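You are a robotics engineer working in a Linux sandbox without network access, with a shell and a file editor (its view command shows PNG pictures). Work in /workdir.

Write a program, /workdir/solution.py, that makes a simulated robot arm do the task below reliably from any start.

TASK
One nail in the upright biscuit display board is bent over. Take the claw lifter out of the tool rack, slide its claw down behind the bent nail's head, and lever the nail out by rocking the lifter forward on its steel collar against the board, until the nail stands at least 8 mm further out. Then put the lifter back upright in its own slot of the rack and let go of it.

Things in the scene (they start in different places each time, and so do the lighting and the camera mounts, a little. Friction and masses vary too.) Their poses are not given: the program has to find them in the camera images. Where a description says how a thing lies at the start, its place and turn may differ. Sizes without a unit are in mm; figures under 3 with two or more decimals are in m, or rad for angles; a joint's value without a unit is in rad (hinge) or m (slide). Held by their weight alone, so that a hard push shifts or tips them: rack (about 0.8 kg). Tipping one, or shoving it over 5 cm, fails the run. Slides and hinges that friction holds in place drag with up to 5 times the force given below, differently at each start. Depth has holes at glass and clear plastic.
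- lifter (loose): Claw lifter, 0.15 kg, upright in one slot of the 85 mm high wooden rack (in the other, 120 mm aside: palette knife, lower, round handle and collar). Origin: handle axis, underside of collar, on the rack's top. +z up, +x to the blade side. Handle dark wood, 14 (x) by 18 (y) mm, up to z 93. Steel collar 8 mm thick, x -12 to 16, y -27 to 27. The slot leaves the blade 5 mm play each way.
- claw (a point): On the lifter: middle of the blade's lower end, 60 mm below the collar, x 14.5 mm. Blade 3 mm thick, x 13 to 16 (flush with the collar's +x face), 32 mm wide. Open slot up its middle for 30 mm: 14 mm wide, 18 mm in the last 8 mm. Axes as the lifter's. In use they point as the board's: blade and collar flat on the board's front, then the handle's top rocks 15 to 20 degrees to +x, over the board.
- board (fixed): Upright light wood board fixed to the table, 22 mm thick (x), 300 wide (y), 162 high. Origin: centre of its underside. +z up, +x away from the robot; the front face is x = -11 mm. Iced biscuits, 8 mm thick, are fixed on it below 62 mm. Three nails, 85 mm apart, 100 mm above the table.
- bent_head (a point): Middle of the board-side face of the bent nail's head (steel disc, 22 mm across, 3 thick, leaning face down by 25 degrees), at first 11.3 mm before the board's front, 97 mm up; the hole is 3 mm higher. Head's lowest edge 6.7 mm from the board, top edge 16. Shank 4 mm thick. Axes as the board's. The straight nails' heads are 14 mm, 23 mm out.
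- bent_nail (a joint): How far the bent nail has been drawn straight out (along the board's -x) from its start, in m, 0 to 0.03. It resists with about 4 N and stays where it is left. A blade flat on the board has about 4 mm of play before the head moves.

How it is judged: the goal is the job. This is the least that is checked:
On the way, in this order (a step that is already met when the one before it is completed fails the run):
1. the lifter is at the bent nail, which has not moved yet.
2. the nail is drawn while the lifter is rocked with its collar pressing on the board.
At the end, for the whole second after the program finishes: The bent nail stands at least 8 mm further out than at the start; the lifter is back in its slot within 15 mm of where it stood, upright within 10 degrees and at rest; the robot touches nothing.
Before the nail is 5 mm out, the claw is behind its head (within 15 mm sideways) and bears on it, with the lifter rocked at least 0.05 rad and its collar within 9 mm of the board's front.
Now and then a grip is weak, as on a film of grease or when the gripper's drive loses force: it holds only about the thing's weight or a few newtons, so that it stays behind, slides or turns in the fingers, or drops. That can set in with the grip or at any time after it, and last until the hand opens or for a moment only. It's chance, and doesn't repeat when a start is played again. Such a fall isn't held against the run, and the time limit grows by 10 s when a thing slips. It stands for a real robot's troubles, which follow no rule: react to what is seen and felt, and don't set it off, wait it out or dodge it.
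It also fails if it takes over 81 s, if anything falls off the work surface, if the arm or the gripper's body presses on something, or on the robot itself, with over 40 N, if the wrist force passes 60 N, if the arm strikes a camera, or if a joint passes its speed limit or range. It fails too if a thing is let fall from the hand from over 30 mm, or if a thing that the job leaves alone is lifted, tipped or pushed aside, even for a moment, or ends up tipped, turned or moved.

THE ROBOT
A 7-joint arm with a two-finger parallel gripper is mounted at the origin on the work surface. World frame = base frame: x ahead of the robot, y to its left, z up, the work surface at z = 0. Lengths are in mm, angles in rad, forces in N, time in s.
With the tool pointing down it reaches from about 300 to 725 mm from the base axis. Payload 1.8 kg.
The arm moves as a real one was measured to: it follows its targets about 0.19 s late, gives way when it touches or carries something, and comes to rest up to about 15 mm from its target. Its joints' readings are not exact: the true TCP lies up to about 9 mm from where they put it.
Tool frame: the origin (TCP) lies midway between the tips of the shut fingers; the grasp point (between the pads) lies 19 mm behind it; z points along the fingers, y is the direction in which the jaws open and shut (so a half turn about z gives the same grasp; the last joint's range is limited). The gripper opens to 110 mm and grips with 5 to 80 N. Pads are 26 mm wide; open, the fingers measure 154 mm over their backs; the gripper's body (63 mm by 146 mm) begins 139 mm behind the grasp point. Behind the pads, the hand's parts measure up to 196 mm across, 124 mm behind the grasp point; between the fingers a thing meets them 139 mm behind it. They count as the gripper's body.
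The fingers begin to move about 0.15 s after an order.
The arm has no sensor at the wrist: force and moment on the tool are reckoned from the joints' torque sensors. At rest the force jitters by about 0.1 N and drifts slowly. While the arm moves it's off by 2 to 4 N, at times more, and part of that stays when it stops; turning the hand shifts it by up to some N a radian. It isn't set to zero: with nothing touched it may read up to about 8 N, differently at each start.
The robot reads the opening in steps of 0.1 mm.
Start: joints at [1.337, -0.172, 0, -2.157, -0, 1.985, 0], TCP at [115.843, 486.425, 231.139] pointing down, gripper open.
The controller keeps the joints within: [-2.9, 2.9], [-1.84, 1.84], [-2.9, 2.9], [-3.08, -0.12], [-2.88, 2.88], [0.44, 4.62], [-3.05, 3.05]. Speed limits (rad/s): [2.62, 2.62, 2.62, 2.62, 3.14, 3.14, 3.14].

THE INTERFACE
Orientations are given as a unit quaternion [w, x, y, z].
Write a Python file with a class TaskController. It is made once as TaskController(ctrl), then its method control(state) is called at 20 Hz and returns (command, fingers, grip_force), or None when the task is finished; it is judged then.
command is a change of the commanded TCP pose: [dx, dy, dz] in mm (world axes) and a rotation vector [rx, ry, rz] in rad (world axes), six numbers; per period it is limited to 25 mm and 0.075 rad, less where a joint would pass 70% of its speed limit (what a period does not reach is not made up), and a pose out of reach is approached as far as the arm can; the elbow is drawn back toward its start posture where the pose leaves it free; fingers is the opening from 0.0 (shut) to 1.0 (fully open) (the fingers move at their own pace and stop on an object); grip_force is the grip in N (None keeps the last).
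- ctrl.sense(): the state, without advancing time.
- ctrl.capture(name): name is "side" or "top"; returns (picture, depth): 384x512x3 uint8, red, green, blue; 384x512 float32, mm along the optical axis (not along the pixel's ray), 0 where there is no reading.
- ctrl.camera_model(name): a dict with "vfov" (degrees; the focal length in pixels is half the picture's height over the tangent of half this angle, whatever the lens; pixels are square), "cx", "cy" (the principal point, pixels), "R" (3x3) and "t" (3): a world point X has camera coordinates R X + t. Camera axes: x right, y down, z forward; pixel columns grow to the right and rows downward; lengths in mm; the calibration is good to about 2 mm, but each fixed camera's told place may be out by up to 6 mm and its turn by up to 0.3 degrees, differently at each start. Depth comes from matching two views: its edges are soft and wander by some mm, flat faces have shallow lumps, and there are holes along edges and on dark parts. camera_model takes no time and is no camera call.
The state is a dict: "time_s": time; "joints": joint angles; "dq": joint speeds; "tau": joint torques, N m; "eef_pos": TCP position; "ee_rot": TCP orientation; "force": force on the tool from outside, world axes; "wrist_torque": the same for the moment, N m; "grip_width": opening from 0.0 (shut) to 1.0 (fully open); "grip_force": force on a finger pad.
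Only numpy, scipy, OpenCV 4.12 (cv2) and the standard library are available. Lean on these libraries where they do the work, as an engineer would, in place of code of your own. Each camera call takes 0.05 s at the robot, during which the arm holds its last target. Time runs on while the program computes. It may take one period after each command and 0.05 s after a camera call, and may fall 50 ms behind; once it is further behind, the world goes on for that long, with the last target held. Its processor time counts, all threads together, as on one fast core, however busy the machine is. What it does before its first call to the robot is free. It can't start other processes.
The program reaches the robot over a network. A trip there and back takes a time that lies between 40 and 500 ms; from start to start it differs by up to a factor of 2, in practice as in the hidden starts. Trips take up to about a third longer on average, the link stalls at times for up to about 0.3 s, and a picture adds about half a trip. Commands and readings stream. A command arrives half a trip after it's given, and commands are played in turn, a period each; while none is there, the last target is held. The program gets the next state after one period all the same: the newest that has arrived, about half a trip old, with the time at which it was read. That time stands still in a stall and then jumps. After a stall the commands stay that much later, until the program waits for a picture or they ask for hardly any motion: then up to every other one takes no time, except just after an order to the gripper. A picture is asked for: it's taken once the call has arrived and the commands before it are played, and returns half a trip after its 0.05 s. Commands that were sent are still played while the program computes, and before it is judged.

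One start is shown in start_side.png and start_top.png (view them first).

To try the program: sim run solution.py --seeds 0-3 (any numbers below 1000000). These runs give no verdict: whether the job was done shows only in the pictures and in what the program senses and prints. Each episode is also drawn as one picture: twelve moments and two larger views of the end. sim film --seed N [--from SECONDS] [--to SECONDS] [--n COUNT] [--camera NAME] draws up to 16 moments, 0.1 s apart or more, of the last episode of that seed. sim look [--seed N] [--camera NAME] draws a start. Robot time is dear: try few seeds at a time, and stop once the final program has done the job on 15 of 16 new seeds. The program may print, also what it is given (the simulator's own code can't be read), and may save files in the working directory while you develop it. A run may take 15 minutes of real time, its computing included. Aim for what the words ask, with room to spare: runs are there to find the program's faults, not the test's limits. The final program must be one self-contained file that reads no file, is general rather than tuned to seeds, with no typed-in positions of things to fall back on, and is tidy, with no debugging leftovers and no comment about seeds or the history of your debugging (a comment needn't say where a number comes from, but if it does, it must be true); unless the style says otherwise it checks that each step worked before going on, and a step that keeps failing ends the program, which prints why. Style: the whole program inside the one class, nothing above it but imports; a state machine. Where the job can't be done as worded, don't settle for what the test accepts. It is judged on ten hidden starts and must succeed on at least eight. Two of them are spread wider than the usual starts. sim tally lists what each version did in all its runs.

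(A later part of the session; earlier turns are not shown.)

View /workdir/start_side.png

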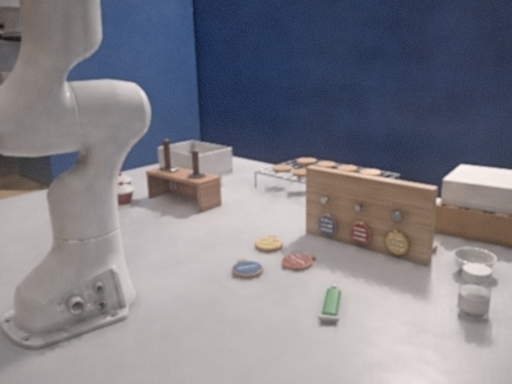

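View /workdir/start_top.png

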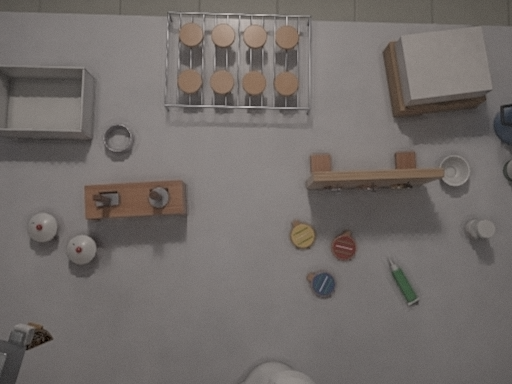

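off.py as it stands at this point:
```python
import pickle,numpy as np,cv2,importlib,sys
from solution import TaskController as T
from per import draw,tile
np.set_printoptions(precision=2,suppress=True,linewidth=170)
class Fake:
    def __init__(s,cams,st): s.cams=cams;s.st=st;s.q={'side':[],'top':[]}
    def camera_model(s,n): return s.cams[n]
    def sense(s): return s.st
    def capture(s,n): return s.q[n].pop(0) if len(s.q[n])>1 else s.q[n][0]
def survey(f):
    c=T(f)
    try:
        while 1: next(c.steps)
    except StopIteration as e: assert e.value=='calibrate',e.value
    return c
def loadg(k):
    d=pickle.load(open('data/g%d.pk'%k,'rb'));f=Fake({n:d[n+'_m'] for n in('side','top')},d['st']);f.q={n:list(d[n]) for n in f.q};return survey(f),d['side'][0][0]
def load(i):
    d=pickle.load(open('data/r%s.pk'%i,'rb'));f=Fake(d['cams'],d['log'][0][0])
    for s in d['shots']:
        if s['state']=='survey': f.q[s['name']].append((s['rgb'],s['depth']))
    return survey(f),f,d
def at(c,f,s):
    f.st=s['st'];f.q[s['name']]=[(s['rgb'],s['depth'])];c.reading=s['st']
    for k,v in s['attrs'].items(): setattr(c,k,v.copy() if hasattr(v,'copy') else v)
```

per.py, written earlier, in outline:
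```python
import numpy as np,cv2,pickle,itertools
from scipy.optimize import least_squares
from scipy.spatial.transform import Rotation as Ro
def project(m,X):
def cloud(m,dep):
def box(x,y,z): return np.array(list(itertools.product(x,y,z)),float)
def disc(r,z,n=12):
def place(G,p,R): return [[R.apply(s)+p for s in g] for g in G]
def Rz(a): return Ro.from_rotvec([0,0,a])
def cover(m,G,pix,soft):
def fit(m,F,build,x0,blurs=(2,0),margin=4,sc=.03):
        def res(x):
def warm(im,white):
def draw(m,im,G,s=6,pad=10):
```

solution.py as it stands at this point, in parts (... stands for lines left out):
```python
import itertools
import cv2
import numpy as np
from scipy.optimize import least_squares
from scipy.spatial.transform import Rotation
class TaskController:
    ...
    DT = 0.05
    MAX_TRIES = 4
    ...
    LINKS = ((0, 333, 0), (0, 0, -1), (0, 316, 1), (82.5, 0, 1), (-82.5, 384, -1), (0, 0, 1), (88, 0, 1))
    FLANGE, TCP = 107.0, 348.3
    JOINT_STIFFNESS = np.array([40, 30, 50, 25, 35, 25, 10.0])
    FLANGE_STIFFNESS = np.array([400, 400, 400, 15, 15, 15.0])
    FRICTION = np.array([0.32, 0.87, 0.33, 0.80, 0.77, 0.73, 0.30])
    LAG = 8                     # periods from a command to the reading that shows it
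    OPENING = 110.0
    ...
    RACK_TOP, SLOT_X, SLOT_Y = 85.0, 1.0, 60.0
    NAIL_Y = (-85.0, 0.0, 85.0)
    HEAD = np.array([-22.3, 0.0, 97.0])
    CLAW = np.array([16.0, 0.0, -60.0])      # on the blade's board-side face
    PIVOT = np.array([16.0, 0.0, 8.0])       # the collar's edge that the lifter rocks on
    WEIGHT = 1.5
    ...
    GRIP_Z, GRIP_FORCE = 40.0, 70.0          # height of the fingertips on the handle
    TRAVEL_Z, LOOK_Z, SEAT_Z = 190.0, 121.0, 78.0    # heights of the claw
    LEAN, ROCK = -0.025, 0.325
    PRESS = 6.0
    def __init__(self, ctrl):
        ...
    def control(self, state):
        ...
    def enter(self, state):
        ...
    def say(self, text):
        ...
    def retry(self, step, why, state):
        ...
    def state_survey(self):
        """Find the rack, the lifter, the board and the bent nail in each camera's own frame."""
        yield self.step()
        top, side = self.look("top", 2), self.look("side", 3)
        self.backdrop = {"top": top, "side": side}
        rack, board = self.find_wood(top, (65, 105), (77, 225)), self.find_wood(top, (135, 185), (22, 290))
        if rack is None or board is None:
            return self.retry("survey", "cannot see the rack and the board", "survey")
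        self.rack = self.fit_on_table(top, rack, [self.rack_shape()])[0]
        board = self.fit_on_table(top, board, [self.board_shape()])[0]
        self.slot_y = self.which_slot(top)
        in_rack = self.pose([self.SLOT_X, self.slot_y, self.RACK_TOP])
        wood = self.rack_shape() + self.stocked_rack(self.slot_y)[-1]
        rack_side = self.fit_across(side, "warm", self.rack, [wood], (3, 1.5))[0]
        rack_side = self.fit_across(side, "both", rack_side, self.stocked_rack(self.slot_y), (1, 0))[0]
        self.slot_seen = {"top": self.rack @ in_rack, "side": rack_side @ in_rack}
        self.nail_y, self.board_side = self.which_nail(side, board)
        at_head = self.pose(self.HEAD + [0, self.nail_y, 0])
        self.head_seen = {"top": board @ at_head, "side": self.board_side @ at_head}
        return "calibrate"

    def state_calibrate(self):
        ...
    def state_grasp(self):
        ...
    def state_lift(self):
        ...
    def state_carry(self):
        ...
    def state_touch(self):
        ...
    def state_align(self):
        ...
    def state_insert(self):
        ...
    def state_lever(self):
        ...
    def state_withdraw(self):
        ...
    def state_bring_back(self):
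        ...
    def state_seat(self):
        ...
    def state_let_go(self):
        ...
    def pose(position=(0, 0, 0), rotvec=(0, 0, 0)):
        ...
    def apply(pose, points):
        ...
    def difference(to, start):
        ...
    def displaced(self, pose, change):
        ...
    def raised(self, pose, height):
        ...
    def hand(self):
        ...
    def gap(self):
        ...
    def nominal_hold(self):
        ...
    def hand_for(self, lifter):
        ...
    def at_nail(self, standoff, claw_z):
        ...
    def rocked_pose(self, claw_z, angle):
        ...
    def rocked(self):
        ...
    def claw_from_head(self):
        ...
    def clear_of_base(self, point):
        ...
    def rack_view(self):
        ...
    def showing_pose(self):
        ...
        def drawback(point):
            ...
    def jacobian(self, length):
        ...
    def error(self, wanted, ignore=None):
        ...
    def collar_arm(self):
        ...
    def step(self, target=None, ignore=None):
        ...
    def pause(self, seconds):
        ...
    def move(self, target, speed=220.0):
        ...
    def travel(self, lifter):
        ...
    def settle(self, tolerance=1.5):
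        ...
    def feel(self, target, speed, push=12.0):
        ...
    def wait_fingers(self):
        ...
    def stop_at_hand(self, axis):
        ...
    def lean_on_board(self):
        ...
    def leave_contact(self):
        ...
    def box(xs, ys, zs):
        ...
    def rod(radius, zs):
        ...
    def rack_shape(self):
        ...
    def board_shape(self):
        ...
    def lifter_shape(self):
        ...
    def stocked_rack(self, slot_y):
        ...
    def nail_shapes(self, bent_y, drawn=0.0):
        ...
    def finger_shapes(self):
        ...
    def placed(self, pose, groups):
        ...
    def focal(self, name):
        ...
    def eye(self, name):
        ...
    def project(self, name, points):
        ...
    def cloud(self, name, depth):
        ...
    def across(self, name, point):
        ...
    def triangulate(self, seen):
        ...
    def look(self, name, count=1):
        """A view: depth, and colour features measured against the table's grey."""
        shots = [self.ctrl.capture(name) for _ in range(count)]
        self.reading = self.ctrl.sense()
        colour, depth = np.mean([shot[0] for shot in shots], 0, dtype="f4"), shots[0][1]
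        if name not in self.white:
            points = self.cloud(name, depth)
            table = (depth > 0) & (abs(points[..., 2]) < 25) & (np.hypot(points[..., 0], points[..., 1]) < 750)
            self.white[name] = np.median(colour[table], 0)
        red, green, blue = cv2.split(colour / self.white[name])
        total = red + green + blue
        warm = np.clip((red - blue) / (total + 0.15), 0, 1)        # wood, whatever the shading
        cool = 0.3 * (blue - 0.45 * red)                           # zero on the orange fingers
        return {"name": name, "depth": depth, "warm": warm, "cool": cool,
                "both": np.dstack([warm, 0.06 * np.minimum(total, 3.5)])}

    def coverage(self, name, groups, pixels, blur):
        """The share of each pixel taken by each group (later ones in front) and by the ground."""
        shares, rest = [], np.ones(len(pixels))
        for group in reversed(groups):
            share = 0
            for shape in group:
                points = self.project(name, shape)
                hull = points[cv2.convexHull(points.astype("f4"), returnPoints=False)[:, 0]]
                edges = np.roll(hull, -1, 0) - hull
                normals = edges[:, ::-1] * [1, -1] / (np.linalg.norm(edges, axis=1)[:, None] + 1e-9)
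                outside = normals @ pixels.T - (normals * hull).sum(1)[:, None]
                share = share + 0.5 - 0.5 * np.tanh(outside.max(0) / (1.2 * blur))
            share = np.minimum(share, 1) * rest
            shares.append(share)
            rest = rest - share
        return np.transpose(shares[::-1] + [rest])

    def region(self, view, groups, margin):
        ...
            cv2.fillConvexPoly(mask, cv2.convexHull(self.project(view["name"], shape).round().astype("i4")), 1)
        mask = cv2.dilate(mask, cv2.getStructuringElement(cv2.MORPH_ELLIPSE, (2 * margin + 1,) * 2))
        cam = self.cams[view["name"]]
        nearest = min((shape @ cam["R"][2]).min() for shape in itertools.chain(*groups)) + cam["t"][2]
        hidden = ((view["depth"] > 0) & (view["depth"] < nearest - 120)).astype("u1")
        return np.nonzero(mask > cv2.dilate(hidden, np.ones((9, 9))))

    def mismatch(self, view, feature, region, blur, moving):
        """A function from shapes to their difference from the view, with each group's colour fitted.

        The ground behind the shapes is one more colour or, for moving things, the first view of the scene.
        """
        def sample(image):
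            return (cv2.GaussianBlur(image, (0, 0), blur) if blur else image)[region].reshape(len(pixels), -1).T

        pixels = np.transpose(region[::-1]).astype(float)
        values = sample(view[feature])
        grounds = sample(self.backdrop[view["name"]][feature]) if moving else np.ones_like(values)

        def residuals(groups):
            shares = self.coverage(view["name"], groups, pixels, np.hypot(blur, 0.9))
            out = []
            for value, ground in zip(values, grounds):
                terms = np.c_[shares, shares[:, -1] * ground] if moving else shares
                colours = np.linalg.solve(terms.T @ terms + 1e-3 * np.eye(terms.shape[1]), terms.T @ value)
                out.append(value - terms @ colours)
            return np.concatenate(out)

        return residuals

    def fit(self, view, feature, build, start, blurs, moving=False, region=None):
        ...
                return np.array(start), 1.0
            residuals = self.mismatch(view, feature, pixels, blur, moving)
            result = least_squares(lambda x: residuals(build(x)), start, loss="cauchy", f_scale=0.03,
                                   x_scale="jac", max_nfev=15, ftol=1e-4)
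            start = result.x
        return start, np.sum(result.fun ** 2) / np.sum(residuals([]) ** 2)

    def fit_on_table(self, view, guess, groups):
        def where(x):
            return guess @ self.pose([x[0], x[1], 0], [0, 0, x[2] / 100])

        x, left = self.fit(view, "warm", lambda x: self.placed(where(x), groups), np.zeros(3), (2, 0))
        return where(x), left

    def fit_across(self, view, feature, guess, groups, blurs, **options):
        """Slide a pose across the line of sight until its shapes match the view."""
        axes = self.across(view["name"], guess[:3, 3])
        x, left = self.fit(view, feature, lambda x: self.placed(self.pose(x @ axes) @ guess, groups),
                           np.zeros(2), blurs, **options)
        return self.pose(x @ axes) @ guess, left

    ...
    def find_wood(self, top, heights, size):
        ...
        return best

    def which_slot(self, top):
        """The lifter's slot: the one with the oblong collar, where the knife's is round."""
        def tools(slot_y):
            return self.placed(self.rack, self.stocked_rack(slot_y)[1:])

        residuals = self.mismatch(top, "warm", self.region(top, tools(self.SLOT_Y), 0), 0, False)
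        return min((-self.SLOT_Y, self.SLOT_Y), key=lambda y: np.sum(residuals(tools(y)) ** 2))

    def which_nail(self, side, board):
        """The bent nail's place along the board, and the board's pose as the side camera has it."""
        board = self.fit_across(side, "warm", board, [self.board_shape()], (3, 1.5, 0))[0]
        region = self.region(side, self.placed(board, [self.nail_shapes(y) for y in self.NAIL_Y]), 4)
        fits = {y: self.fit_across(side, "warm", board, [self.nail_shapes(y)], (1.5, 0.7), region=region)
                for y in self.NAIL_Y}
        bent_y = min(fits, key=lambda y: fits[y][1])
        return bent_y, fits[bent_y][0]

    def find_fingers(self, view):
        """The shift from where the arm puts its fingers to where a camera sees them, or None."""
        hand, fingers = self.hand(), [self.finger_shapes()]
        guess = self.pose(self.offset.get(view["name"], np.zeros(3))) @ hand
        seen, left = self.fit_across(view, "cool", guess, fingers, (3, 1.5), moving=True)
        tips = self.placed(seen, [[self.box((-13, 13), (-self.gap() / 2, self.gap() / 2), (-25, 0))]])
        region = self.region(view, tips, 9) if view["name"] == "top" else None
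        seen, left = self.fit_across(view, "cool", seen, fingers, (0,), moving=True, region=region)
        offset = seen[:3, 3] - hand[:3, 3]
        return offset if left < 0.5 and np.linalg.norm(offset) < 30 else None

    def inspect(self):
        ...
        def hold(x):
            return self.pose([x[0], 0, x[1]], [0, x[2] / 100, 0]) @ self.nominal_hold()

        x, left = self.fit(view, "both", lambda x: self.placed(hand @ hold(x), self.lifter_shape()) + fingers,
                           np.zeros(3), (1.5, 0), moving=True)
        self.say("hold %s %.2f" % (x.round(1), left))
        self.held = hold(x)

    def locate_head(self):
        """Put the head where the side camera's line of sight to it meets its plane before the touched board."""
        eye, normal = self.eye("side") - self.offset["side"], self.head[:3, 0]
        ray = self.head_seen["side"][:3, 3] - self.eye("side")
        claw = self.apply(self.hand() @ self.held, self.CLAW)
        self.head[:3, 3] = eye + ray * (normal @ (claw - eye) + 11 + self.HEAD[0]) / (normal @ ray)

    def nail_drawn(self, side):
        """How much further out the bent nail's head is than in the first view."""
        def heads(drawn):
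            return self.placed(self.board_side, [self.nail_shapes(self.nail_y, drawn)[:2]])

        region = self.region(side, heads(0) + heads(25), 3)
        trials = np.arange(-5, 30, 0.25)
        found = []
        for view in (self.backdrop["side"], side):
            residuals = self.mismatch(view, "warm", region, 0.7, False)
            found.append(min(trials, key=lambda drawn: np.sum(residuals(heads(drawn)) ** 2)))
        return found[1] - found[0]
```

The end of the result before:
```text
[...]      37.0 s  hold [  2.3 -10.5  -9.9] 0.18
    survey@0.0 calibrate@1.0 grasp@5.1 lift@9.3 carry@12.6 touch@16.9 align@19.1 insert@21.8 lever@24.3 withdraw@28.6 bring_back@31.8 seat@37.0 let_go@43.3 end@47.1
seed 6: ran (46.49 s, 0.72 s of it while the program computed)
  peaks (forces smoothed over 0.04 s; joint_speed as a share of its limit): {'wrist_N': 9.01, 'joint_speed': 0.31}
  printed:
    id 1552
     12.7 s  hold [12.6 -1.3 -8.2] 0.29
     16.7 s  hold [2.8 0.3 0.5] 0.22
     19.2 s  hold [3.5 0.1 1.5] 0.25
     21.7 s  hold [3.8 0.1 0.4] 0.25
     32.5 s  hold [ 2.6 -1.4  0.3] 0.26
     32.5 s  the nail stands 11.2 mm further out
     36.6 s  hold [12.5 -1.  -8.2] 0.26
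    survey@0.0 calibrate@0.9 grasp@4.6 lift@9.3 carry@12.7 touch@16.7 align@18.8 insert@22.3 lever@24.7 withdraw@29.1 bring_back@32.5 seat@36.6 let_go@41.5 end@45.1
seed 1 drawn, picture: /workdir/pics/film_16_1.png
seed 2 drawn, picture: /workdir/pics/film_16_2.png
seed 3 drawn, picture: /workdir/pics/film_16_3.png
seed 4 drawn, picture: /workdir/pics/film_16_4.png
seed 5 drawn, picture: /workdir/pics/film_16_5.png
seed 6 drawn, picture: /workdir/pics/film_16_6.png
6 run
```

```bash
cd /workdir; cat > iv.py <<'E'
from off import *
A=[]
for i in sys.argv[1:]:
    c,f,d=load(i);S=d['shots'];seen=set()
    for s in S:
        if s['name']!='side' or s['state'] not in('lift','carry','align','withdraw','bring_back') or s['state'] in seen: continue
        seen.add(s['state']);at(c,f,s);c.inspect()
        h=c.pose(c.offset['side'])@c.hand();G=c.placed(h,[c.finger_shapes()])+c.placed(h@c.held,c.lifter_shape())
        a=draw(c.cams['side'],s['rgb'],G,4,8);import per;pl=cv2.polylines;cv2.polylines=lambda *a:0;b=draw(c.cams['side'],s['rgb'],G,4,8);cv2.polylines=pl
        A.append(np.hstack([a,b])[-300:])
tile('a.png',A,5)
E
OMP_NUM_THREADS=1 python3 iv.py 5477 3540 5922 5184 0890 1552 >/dev/null
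```

View /workdir/a.png

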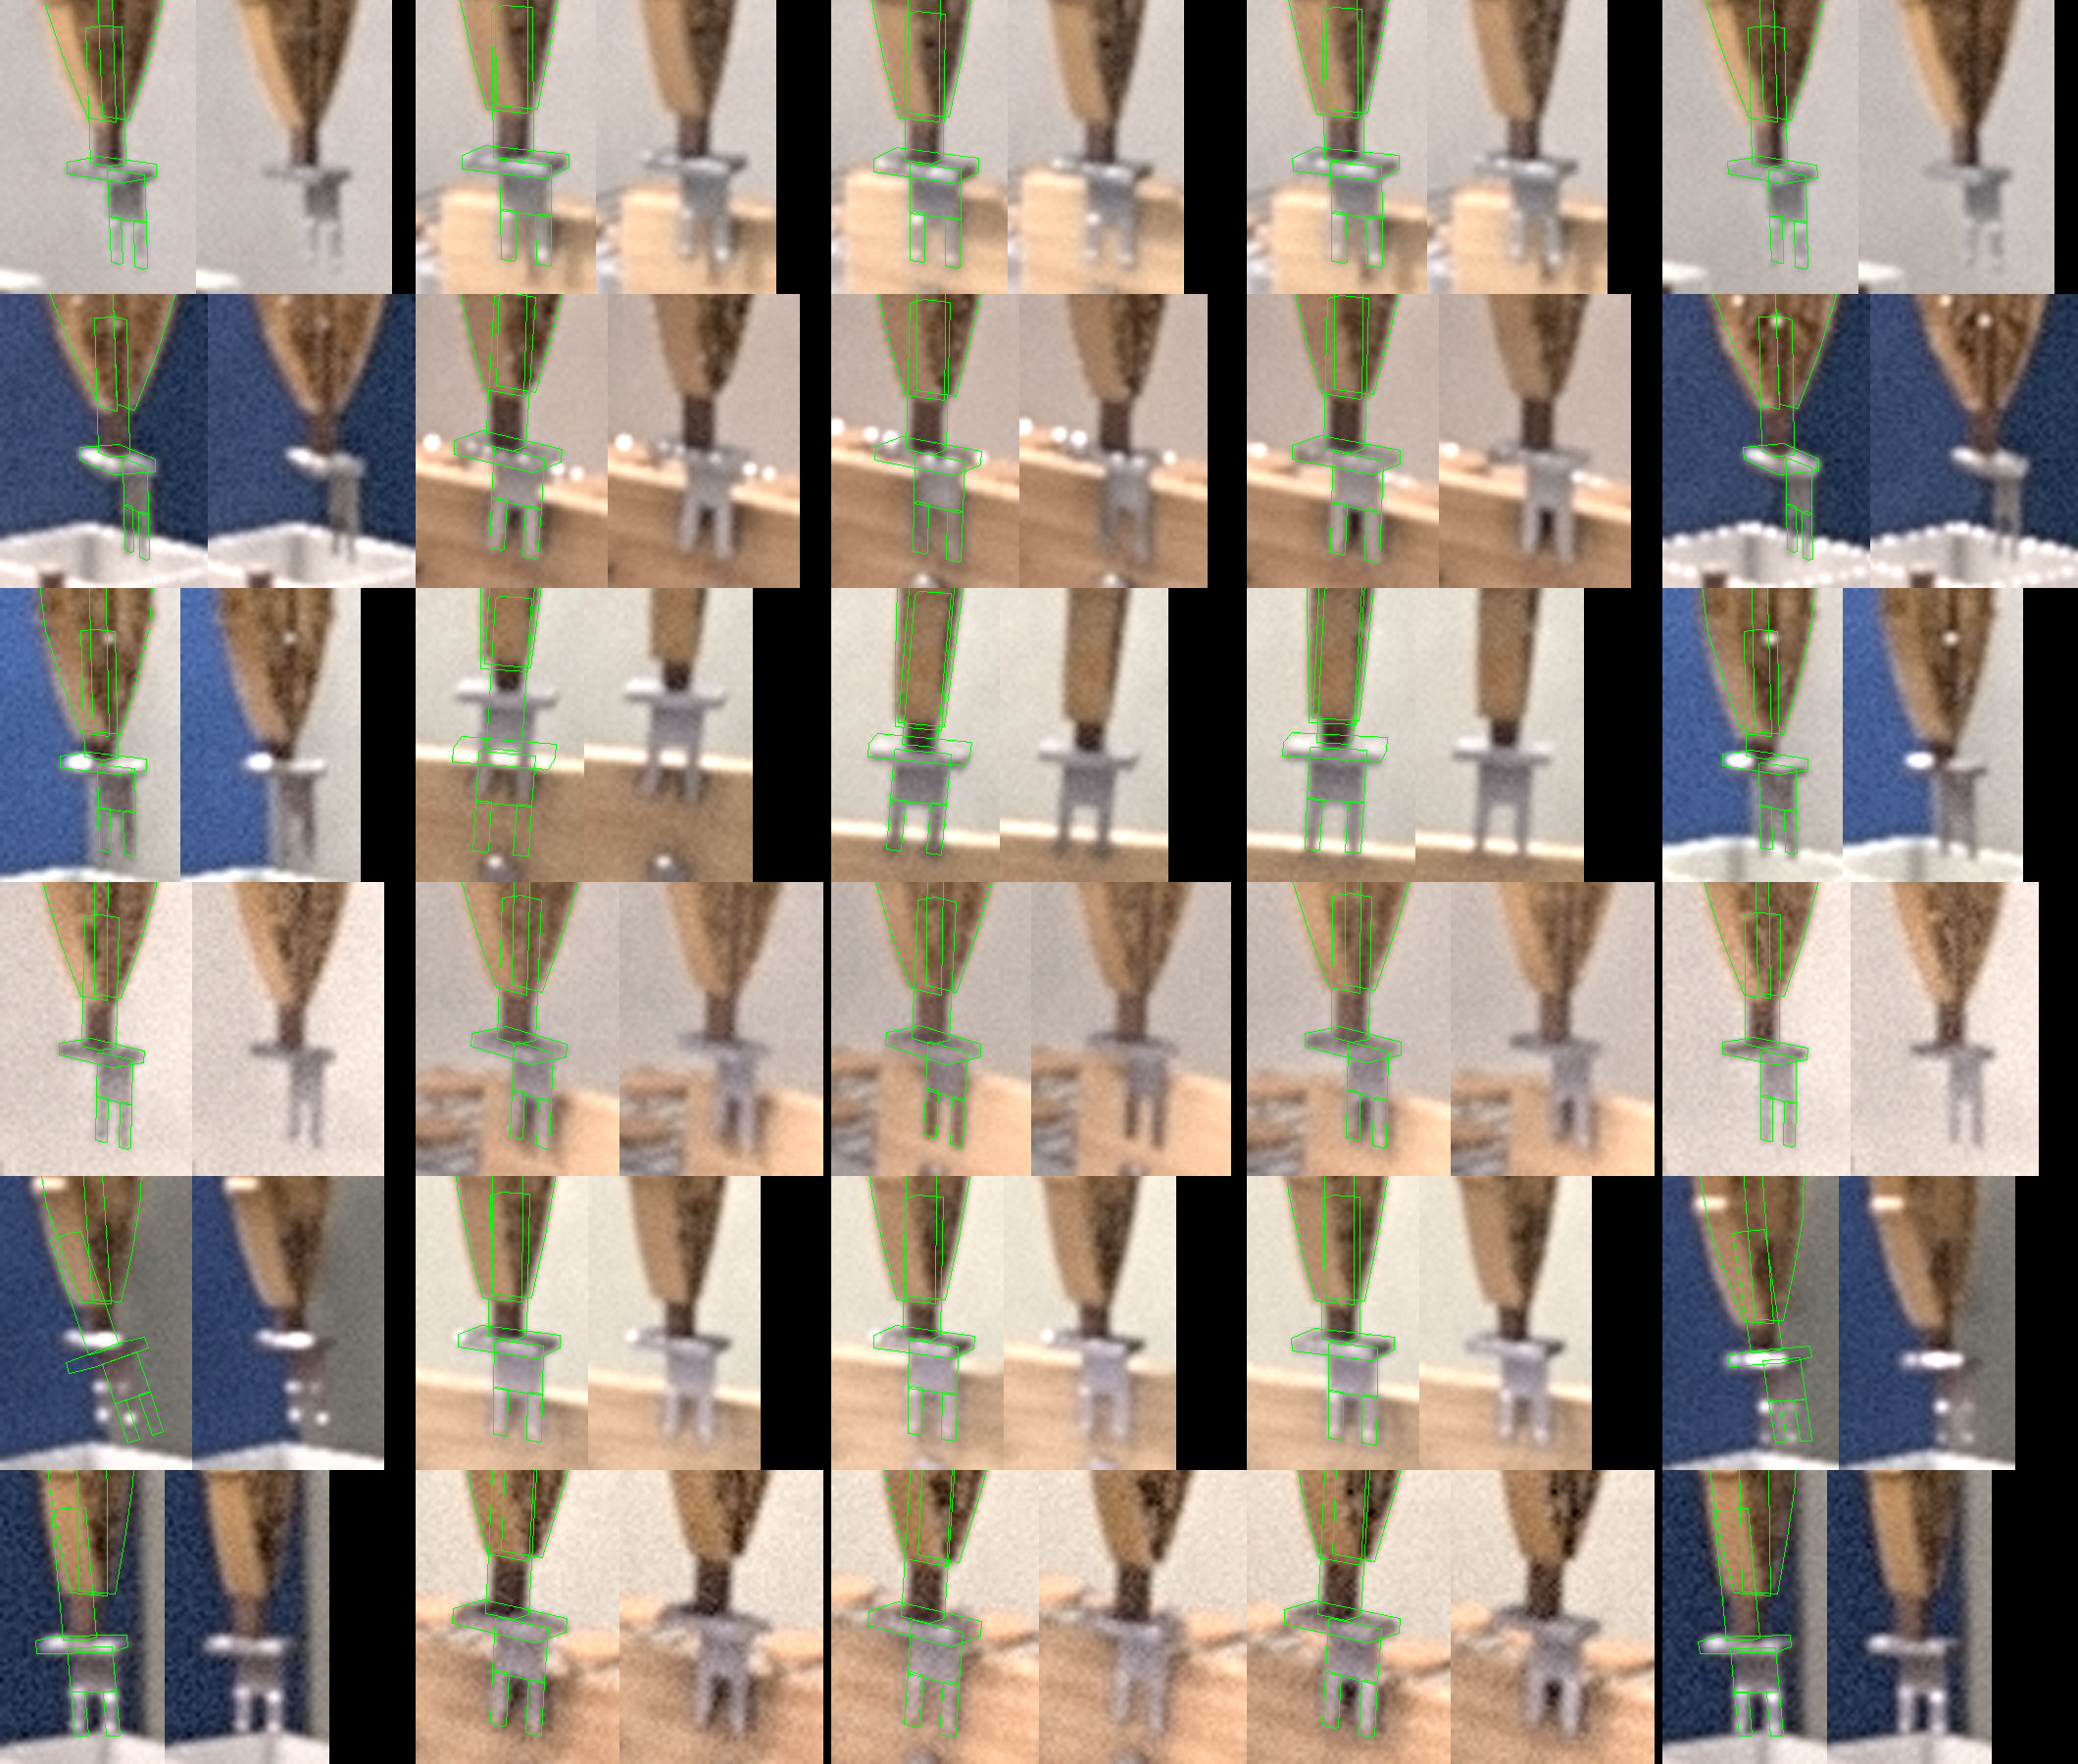

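```bash
cd /workdir; python3 - <<'E'
s=open('solution.py').read()
def R(a,b):
    global s
    assert a in s,a
    s=s.replace(a,b)
def cut(a,b,new):
    global s
    i=s.index(a);j=s.index(b,i);s=s[:i]+new+s[j:]
cut("        red, green, blue = cv2.split","    def coverage",'''        colour /= self.white[name]
        red, green, blue = cv2.split(colour)
        view = {"name": name, "depth": depth, "colour": colour,
                "warm": np.clip((red - blue) / (red + green + blue + 0.15), 0, 1),    # wood, however lit
                "cool": 0.3 * (blue - 0.45 * red)}                                    # nil on fingers and handles
        if name in self.backdrop:
            view["new"] = self.newcomers(view, self.backdrop[name])
        return view

    @staticmethod
    def newcomers(view, first):
        """How much of each pixel shows something that the first view did not, scaled like the other features.

        On wood that is a loss of colour, which shadows do not cause. Elsewhere it is any change.
        """
        gain = np.median(view["colour"][::8, ::8] / (first["colour"][::8, ::8] + 0.01), (0, 1)).astype("f4")
        change = cv2.GaussianBlur(view["colour"] / gain - first["colour"], (0, 0), 0.6)
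        change = np.sqrt((change ** 2).mean(2))
        changed = change / np.clip(cv2.dilate(change, np.ones((5, 5))), 0.12, 0.45)
        wood, now = (cv2.GaussianBlur(v["warm"], (0, 0), 0.6) for v in (first, view))
        greyed = 1.3 * (wood - now) / np.maximum(wood, 0.05)
        return 0.15 * np.clip(np.where(wood > 0.075, greyed, changed), 0, 1)

''')
cut("    def mismatch","    def fit_on_table",'''    def mismatch(self, view, feature, region, blur):
        """A function from shapes to their difference from the view, with each group's shade fitted."""
        image = cv2.GaussianBlur(view[feature], (0, 0), blur) if blur else view[feature]
        values, pixels = image[region], np.transpose(region[::-1]).astype(float)

        def residuals(groups):
            shares = self.coverage(view["name"], groups, pixels, np.hypot(blur, 1.0))
            normal = shares.T @ shares + 1e-3 * np.eye(shares.shape[1])
            return values - shares @ np.linalg.solve(normal, shares.T @ values)

        return residuals

    def fit(self, view, feature, build, start, blurs, region=None):
        """Adjust the parameters of build() until its shapes match the view; also the share left unexplained."""
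        for blur in blurs:
            pixels = region or self.region(view, build(start), int(4 + 2 * blur))
            if len(pixels[0]) < 30:
                return np.array(start), 1.0
            residuals = self.mismatch(view, feature, pixels, blur)
            result = least_squares(lambda x: residuals(build(x)), start, loss="soft_l1", f_scale=0.03,
                                   x_scale="jac", max_nfev=15, ftol=1e-4)
            start = result.x
        return start, np.sum(result.fun ** 2) / (np.sum(residuals([]) ** 2) + 1e-9)

''')
R("groups, blurs, **options):","groups, blurs, region=None):");R("blurs, **options)","blurs, region)")
R(", 0), 0, False)",", 0), 0)") if ", 0), 0, False)" in s else R("0), 0, False)","0), 0)")
R("region, 0.7, False)","region, 0.7)")
cut("        self.slot_y = self.which_slot","        return \"calibrate\"",'''        self.slot_y = self.which_slot(top)
        self.nail_y, self.board_side = self.which_nail(side, board)
        at_head = self.pose(self.HEAD + [0, self.nail_y, 0])
        self.head_seen = {"top": board @ at_head, "side": self.board_side @ at_head}
        rack_side = self.find_handles(side, self.board_side @ np.linalg.inv(board) @ self.rack)
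        in_rack = self.pose([self.SLOT_X, self.slot_y, self.RACK_TOP])
        self.slot_seen = {"top": self.rack @ in_rack, "side": rack_side @ in_rack}
''')
cut("    def find_fingers","    def locate_head",'''    def find_handles(self, side, rack):
        """The rack's pose as the side camera has it, from the two dark handles."""
        handles = self.stocked_rack(self.slot_y)[-1]
        upper = [np.maximum(shape, [-np.inf, -np.inf, self.RACK_TOP + 40]) for shape in handles]
        for blur in (2, 0):
            region = self.region(side, self.placed(rack, [upper]), 4 + blur)
            rack = self.fit_across(side, "cool", rack, [handles], (blur,), region)[0]
        return rack

    def find_fingers(self, view):
        """The shift from where the arm puts its shut fingers to where a camera sees them, or None."""
        hand, fingers = self.hand(), [self.finger_shapes()]
        feature, length = ("new", 60) if view["name"] == "side" else ("cool", 35)
        tips = [[np.maximum(shape, [-np.inf, -length / 2, -length]).clip(None, length / 2) for shape in fingers[0]]]
        seen = hand
        for blur in (3, 1.5, 0):
            region = self.region(view, self.placed(seen, tips), int(5 + 1.5 * blur))
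            seen, left = self.fit_across(view, feature, seen, fingers, (blur,), region)
        offset = seen[:3, 3] - hand[:3, 3]
        return offset if left < 0.5 and np.linalg.norm(offset) < 30 else None

    def hold_pose(self, hold):
        """The lifter in the tool frame, slid across and along the fingers (mm) and turned (0.01 rad)."""
        return self.pose([hold[0], 0, hold[1]], [0, hold[2] / 100, 0]) @ self.nominal_hold()

    def find_hold(self, side):
        """How the lifter sits between the pads, or None if the side camera does not show it there."""
        hand = self.pose(self.offset["side"]) @ self.hand()
        fingers, lifter = self.placed(hand, [self.finger_shapes()]), self.lifter_shape()

        def build(hold):
            return self.placed(hand @ self.hold_pose(hold), lifter) + fingers

        # Search every turn and slide by correlation, then refine the best.
        centre = self.project("side", hand[:3, 3]).round().astype(int)
        v, u = np.mgrid[-25:50, -50:51]
        window = np.c_[u.ravel(), v.ravel()] + centre.astype(float)
        evidence = cv2.getRectSubPix(side["new"], (161, 135), (float(centre[0]), centre[1] + 12.0)) - 0.05
        v, u = np.mgrid[-55:80, -80:81]
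        evidence *= self.coverage("side", fingers, np.c_[u.ravel(), v.ravel()] + centre, 1.0)[:, 1].reshape(u.shape)
        slides = np.array(list(itertools.product(range(-12, 13, 2), range(-30, 51, 2))))
        shifts = self.project("side", self.apply(hand, np.insert(slides, 1, 0, 1))) - self.project("side", hand[:3, 3])
        columns, rows = np.clip(shifts.round().astype(int) + 30, 0, 60).T
        best = (-np.inf, None)
        for turn in range(-80, 81, 8):
            shape = 1 - self.coverage("side", build([0, 0, turn])[:3], window, 0.7)[:, -1].reshape(75, 101)
            scores = cv2.matchTemplate(evidence, shape.astype("f4"), cv2.TM_CCORR)[rows, columns]
            if scores.max() > best[0]:
                best = (scores.max(), [*slides[scores.argmax()], turn])
        below = [[self.box((-7, 7), (-9, 9), (8, max(10, self.GRIP_Z + best[1][1] - 10)))]] + lifter[:2]
        region = self.region(side, self.placed(hand @ self.hold_pose(best[1]), below), 4)
        hold, left = self.fit(side, "new", build, np.array(best[1], float), (1, 0), region)
        self.say("hold %s %s %.2f %.1f" % (best[1], hold.round(1), left, best[0]))
        return hold

    def inspect(self):
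        self.held = self.hold_pose(self.find_hold(self.look("side")))

''')
open('solution.py','w').write(s)
E
cat > iv.py <<'E'
from off import *
import time
A=[];B=[]
def two(c,n,im,G,s=4,pad=8):
    a=draw(c.cams[n],im,G,s,pad);pl=cv2.polylines;cv2.polylines=lambda *a:0;return a
for i in sys.argv[1:]:
    c,f,d=load(i);S=d['shots'];seen=set();off={}
    rs=c.slot_seen['side']@c.pose([-1,-c.slot_y,-85])
    B.append(draw(c.cams['side'],[s for s in S if s['name']=='side'][0]['rgb'],c.placed(rs,c.stocked_rack(c.slot_y)[2:]),5))
    for s in S:
        if s['state']=='calibrate':
            at(c,f,s);n=s['name'];v=c.look(n);off[n]=c.find_fingers(v);G=c.placed(c.pose(off[n])@c.hand(),[c.finger_shapes()]);B.append(draw(c.cams[n],s['rgb'],G,5))
    c.offset=off;sl=c.triangulate(c.slot_seen)
    gr=[l for l in d['log'] if l[3]=='lift'][0];c.reading=gr[0];pred=np.linalg.inv(c.hand())@sl
    print(i,off,'slot z',sl[2,3].round(1),'pred hold',pred[:3,3]-[0,0,c.GRIP_Z],(c.slot_seen['side']-c.slot_seen['top']-c.head_seen['side']+c.head_seen['top'])[:3,3])
    for s in S:
        if s['name']!='side' or s['state'] not in('lift','carry','align','withdraw','bring_back') or s['state'] in seen: continue
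        seen.add(s['state']);at(c,f,s);c.offset=off;t=time.time();v=c.look('side');c.held=c.hold_pose(c.find_hold(v));t=time.time()-t
        h=c.pose(c.offset['side'])@c.hand();G=c.placed(h,[c.finger_shapes()])+c.placed(h@c.held,c.lifter_shape())
        a=draw(c.cams['side'],s['rgb'],G,4,8);pl=cv2.polylines;cv2.polylines=lambda *a:0;b=draw(c.cams['side'],v['new'],G,4,8);cv2.polylines=pl
        A.append(np.hstack([a,b])[-300:])
print(t);tile('a.png',A,5);tile('b.png',B,6)
E
OMP_NUM_THREADS=1 python3 iv.py 5477 3540 5922 5184 0890 1552 | sed 's/np.int64//g;s/array//g'
```

View /workdir/a.png

View /workdir/b.png

```text
5477 {'side': ([ -2.98,   0.7 , -10.06]), 'top': ([-12.85,   9.8 ,  -1.69])} slot z 85.5 pred hold [-0.93  0.39 -2.71] [ 1.27 -2.05 -1.7 ]
 14.7 s  hold [(-2), (-6), 0] [-1.7 -5.8 -0.3] 0.22 15.1
 18.1 s  hold [(0), (-4), 0] [-2.3 -7.6  1.7] 0.22 25.8
 20.6 s  hold [(0), (-4), 0] [-2.2 -6.5  2.5] 0.19 28.3
 33.3 s  hold [(0), (-4), 0] [-1.7 -7.4  1.1] 0.22 26.5
 37.5 s  hold [(-2), (-6), 0] [-0.4 -6.3  0.1] 0.25 14.4
3540 {'side': ([-7.09,  5.81, -3.09]), 'top': ([-1.2 ,  1.11, -0.01])} slot z 87.3 pred hold [-1.02  1.34  0.29] [-1.75 -0.46 -4.07]
 13.2 s  hold [(-8), (-6), 8] [-3.2 -5.8  6.8] 0.20 16.5
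 17.0 s  hold [(-2), (0), 8] [-1.2 -4.7  4. ] 0.24 32.1
 19.6 s  hold [(2), (-4), 0] [ 0.9 -4.7  2.6] 0.24 30.1
 30.5 s  hold [(2), (-2), 0] [ 1.1 -4.6  0.9] 0.27 29.5
 35.8 s  hold [(-8), (-6), 8] [-4.6 -6.7  6.6] 0.19 16.5
5922 {'side': ([-5.16,  3.03, -8.22]), 'top': ([-6.19, -3.26, -1.52])} slot z 81.0 pred hold [-2.53 -0.68 -7.23] [-0.64 -2.99 -8.7 ]
 12.6 s  hold [(-2), (-16), 0] [ -0.2 -17.3  -0.2] 0.31 11.9
 17.5 s  hold [(0), (-18), 0] [ -0.1 -19.3   0.5] 0.25 21.3
 19.9 s  hold [(2), (-16), 0] [ -0.1 -18.6   0.9] 0.24 21.6
 36.1 s  hold [(0), (-18), 0] [  0.  -19.1   0.6] 0.22 23.1
 40.8 s  hold [(-6), (50), 32] [-1.5 72.6 33.4] 0.73 12.1
5184 {'side': ([-5.84,  4.4 , -7.96]), 'top': ([-11.87,   0.12,  -2.77])} slot z 88.8 pred hold [-0.7  -0.08 -2.26] [-1.67  1.53 -0.12]
 13.9 s  hold [(0), (-2), 0] [-1.2 -3.8  2.4] 0.16 17.7
 17.0 s  hold [(0), (-2), 0] [-2.4 -3.   3.7] 0.21 22.1
 19.4 s  hold [(0), (-2), 0] [-0.2 -2.1  2.1] 0.31 16.3
 32.7 s  hold [(0), (-2), 0] [-1.2 -3.1  2.2] 0.25 23.2
 36.4 s  hold [(-4), (-4), 8] [ 0.6 -3.1  2.7] 0.14 16.9
0890 {'side': ([-7.48,  6.23, -3.45]), 'top': ([-7.42, -0.67, -1.47])} slot z 115.6 pred hold [ -8.35  -5.09 -35.78] [ 5.44  4.88 22.15]
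 12.6 s  hold [(-8), (-12), 8] [ -5.3 -13.    5. ] 0.43 9.1
 16.9 s  hold [(-10), (-10), 8] [ -5.9 -12.8   1.3] 0.23 26.1
 19.4 s  hold [(-8), (-8), 8] [ -5.3 -11.7   1.8] 0.24 26.5
 31.2 s  hold [(-10), (-10), 8] [ -5.4 -11.9   1.2] 0.23 25.9
 37.0 s  hold [(0), (50), 16] [ 0.5 48.9 22.1] 0.79 11.4
1552 {'side': ([-7.09,  5.33, -2.4 ]), 'top': ([-11.06,  -1.21,  -1.33])} slot z 86.2 pred hold [-1.9   0.51  1.52] [ 2.17 -3.14 -3.99]
 12.7 s  hold [(-6), (48), -16] [ -7.5  55.7 -20.1] 0.85 27.8
 16.7 s  hold [(2), (-2), 0] [ 0.9 -3.3  1. ] 0.18 39.9
 19.2 s  hold [(2), (-4), 0] [ 0.9 -4.9  2.8] 0.30 30.9
 32.0 s  hold [(2), (-4), 0] [ 1.8 -4.9  0.1] 0.23 37.3
 36.6 s  hold [(-2), (50), -16] [ -7.4  55.1 -15.5] 0.86 27.8
0.06491208076477051
```

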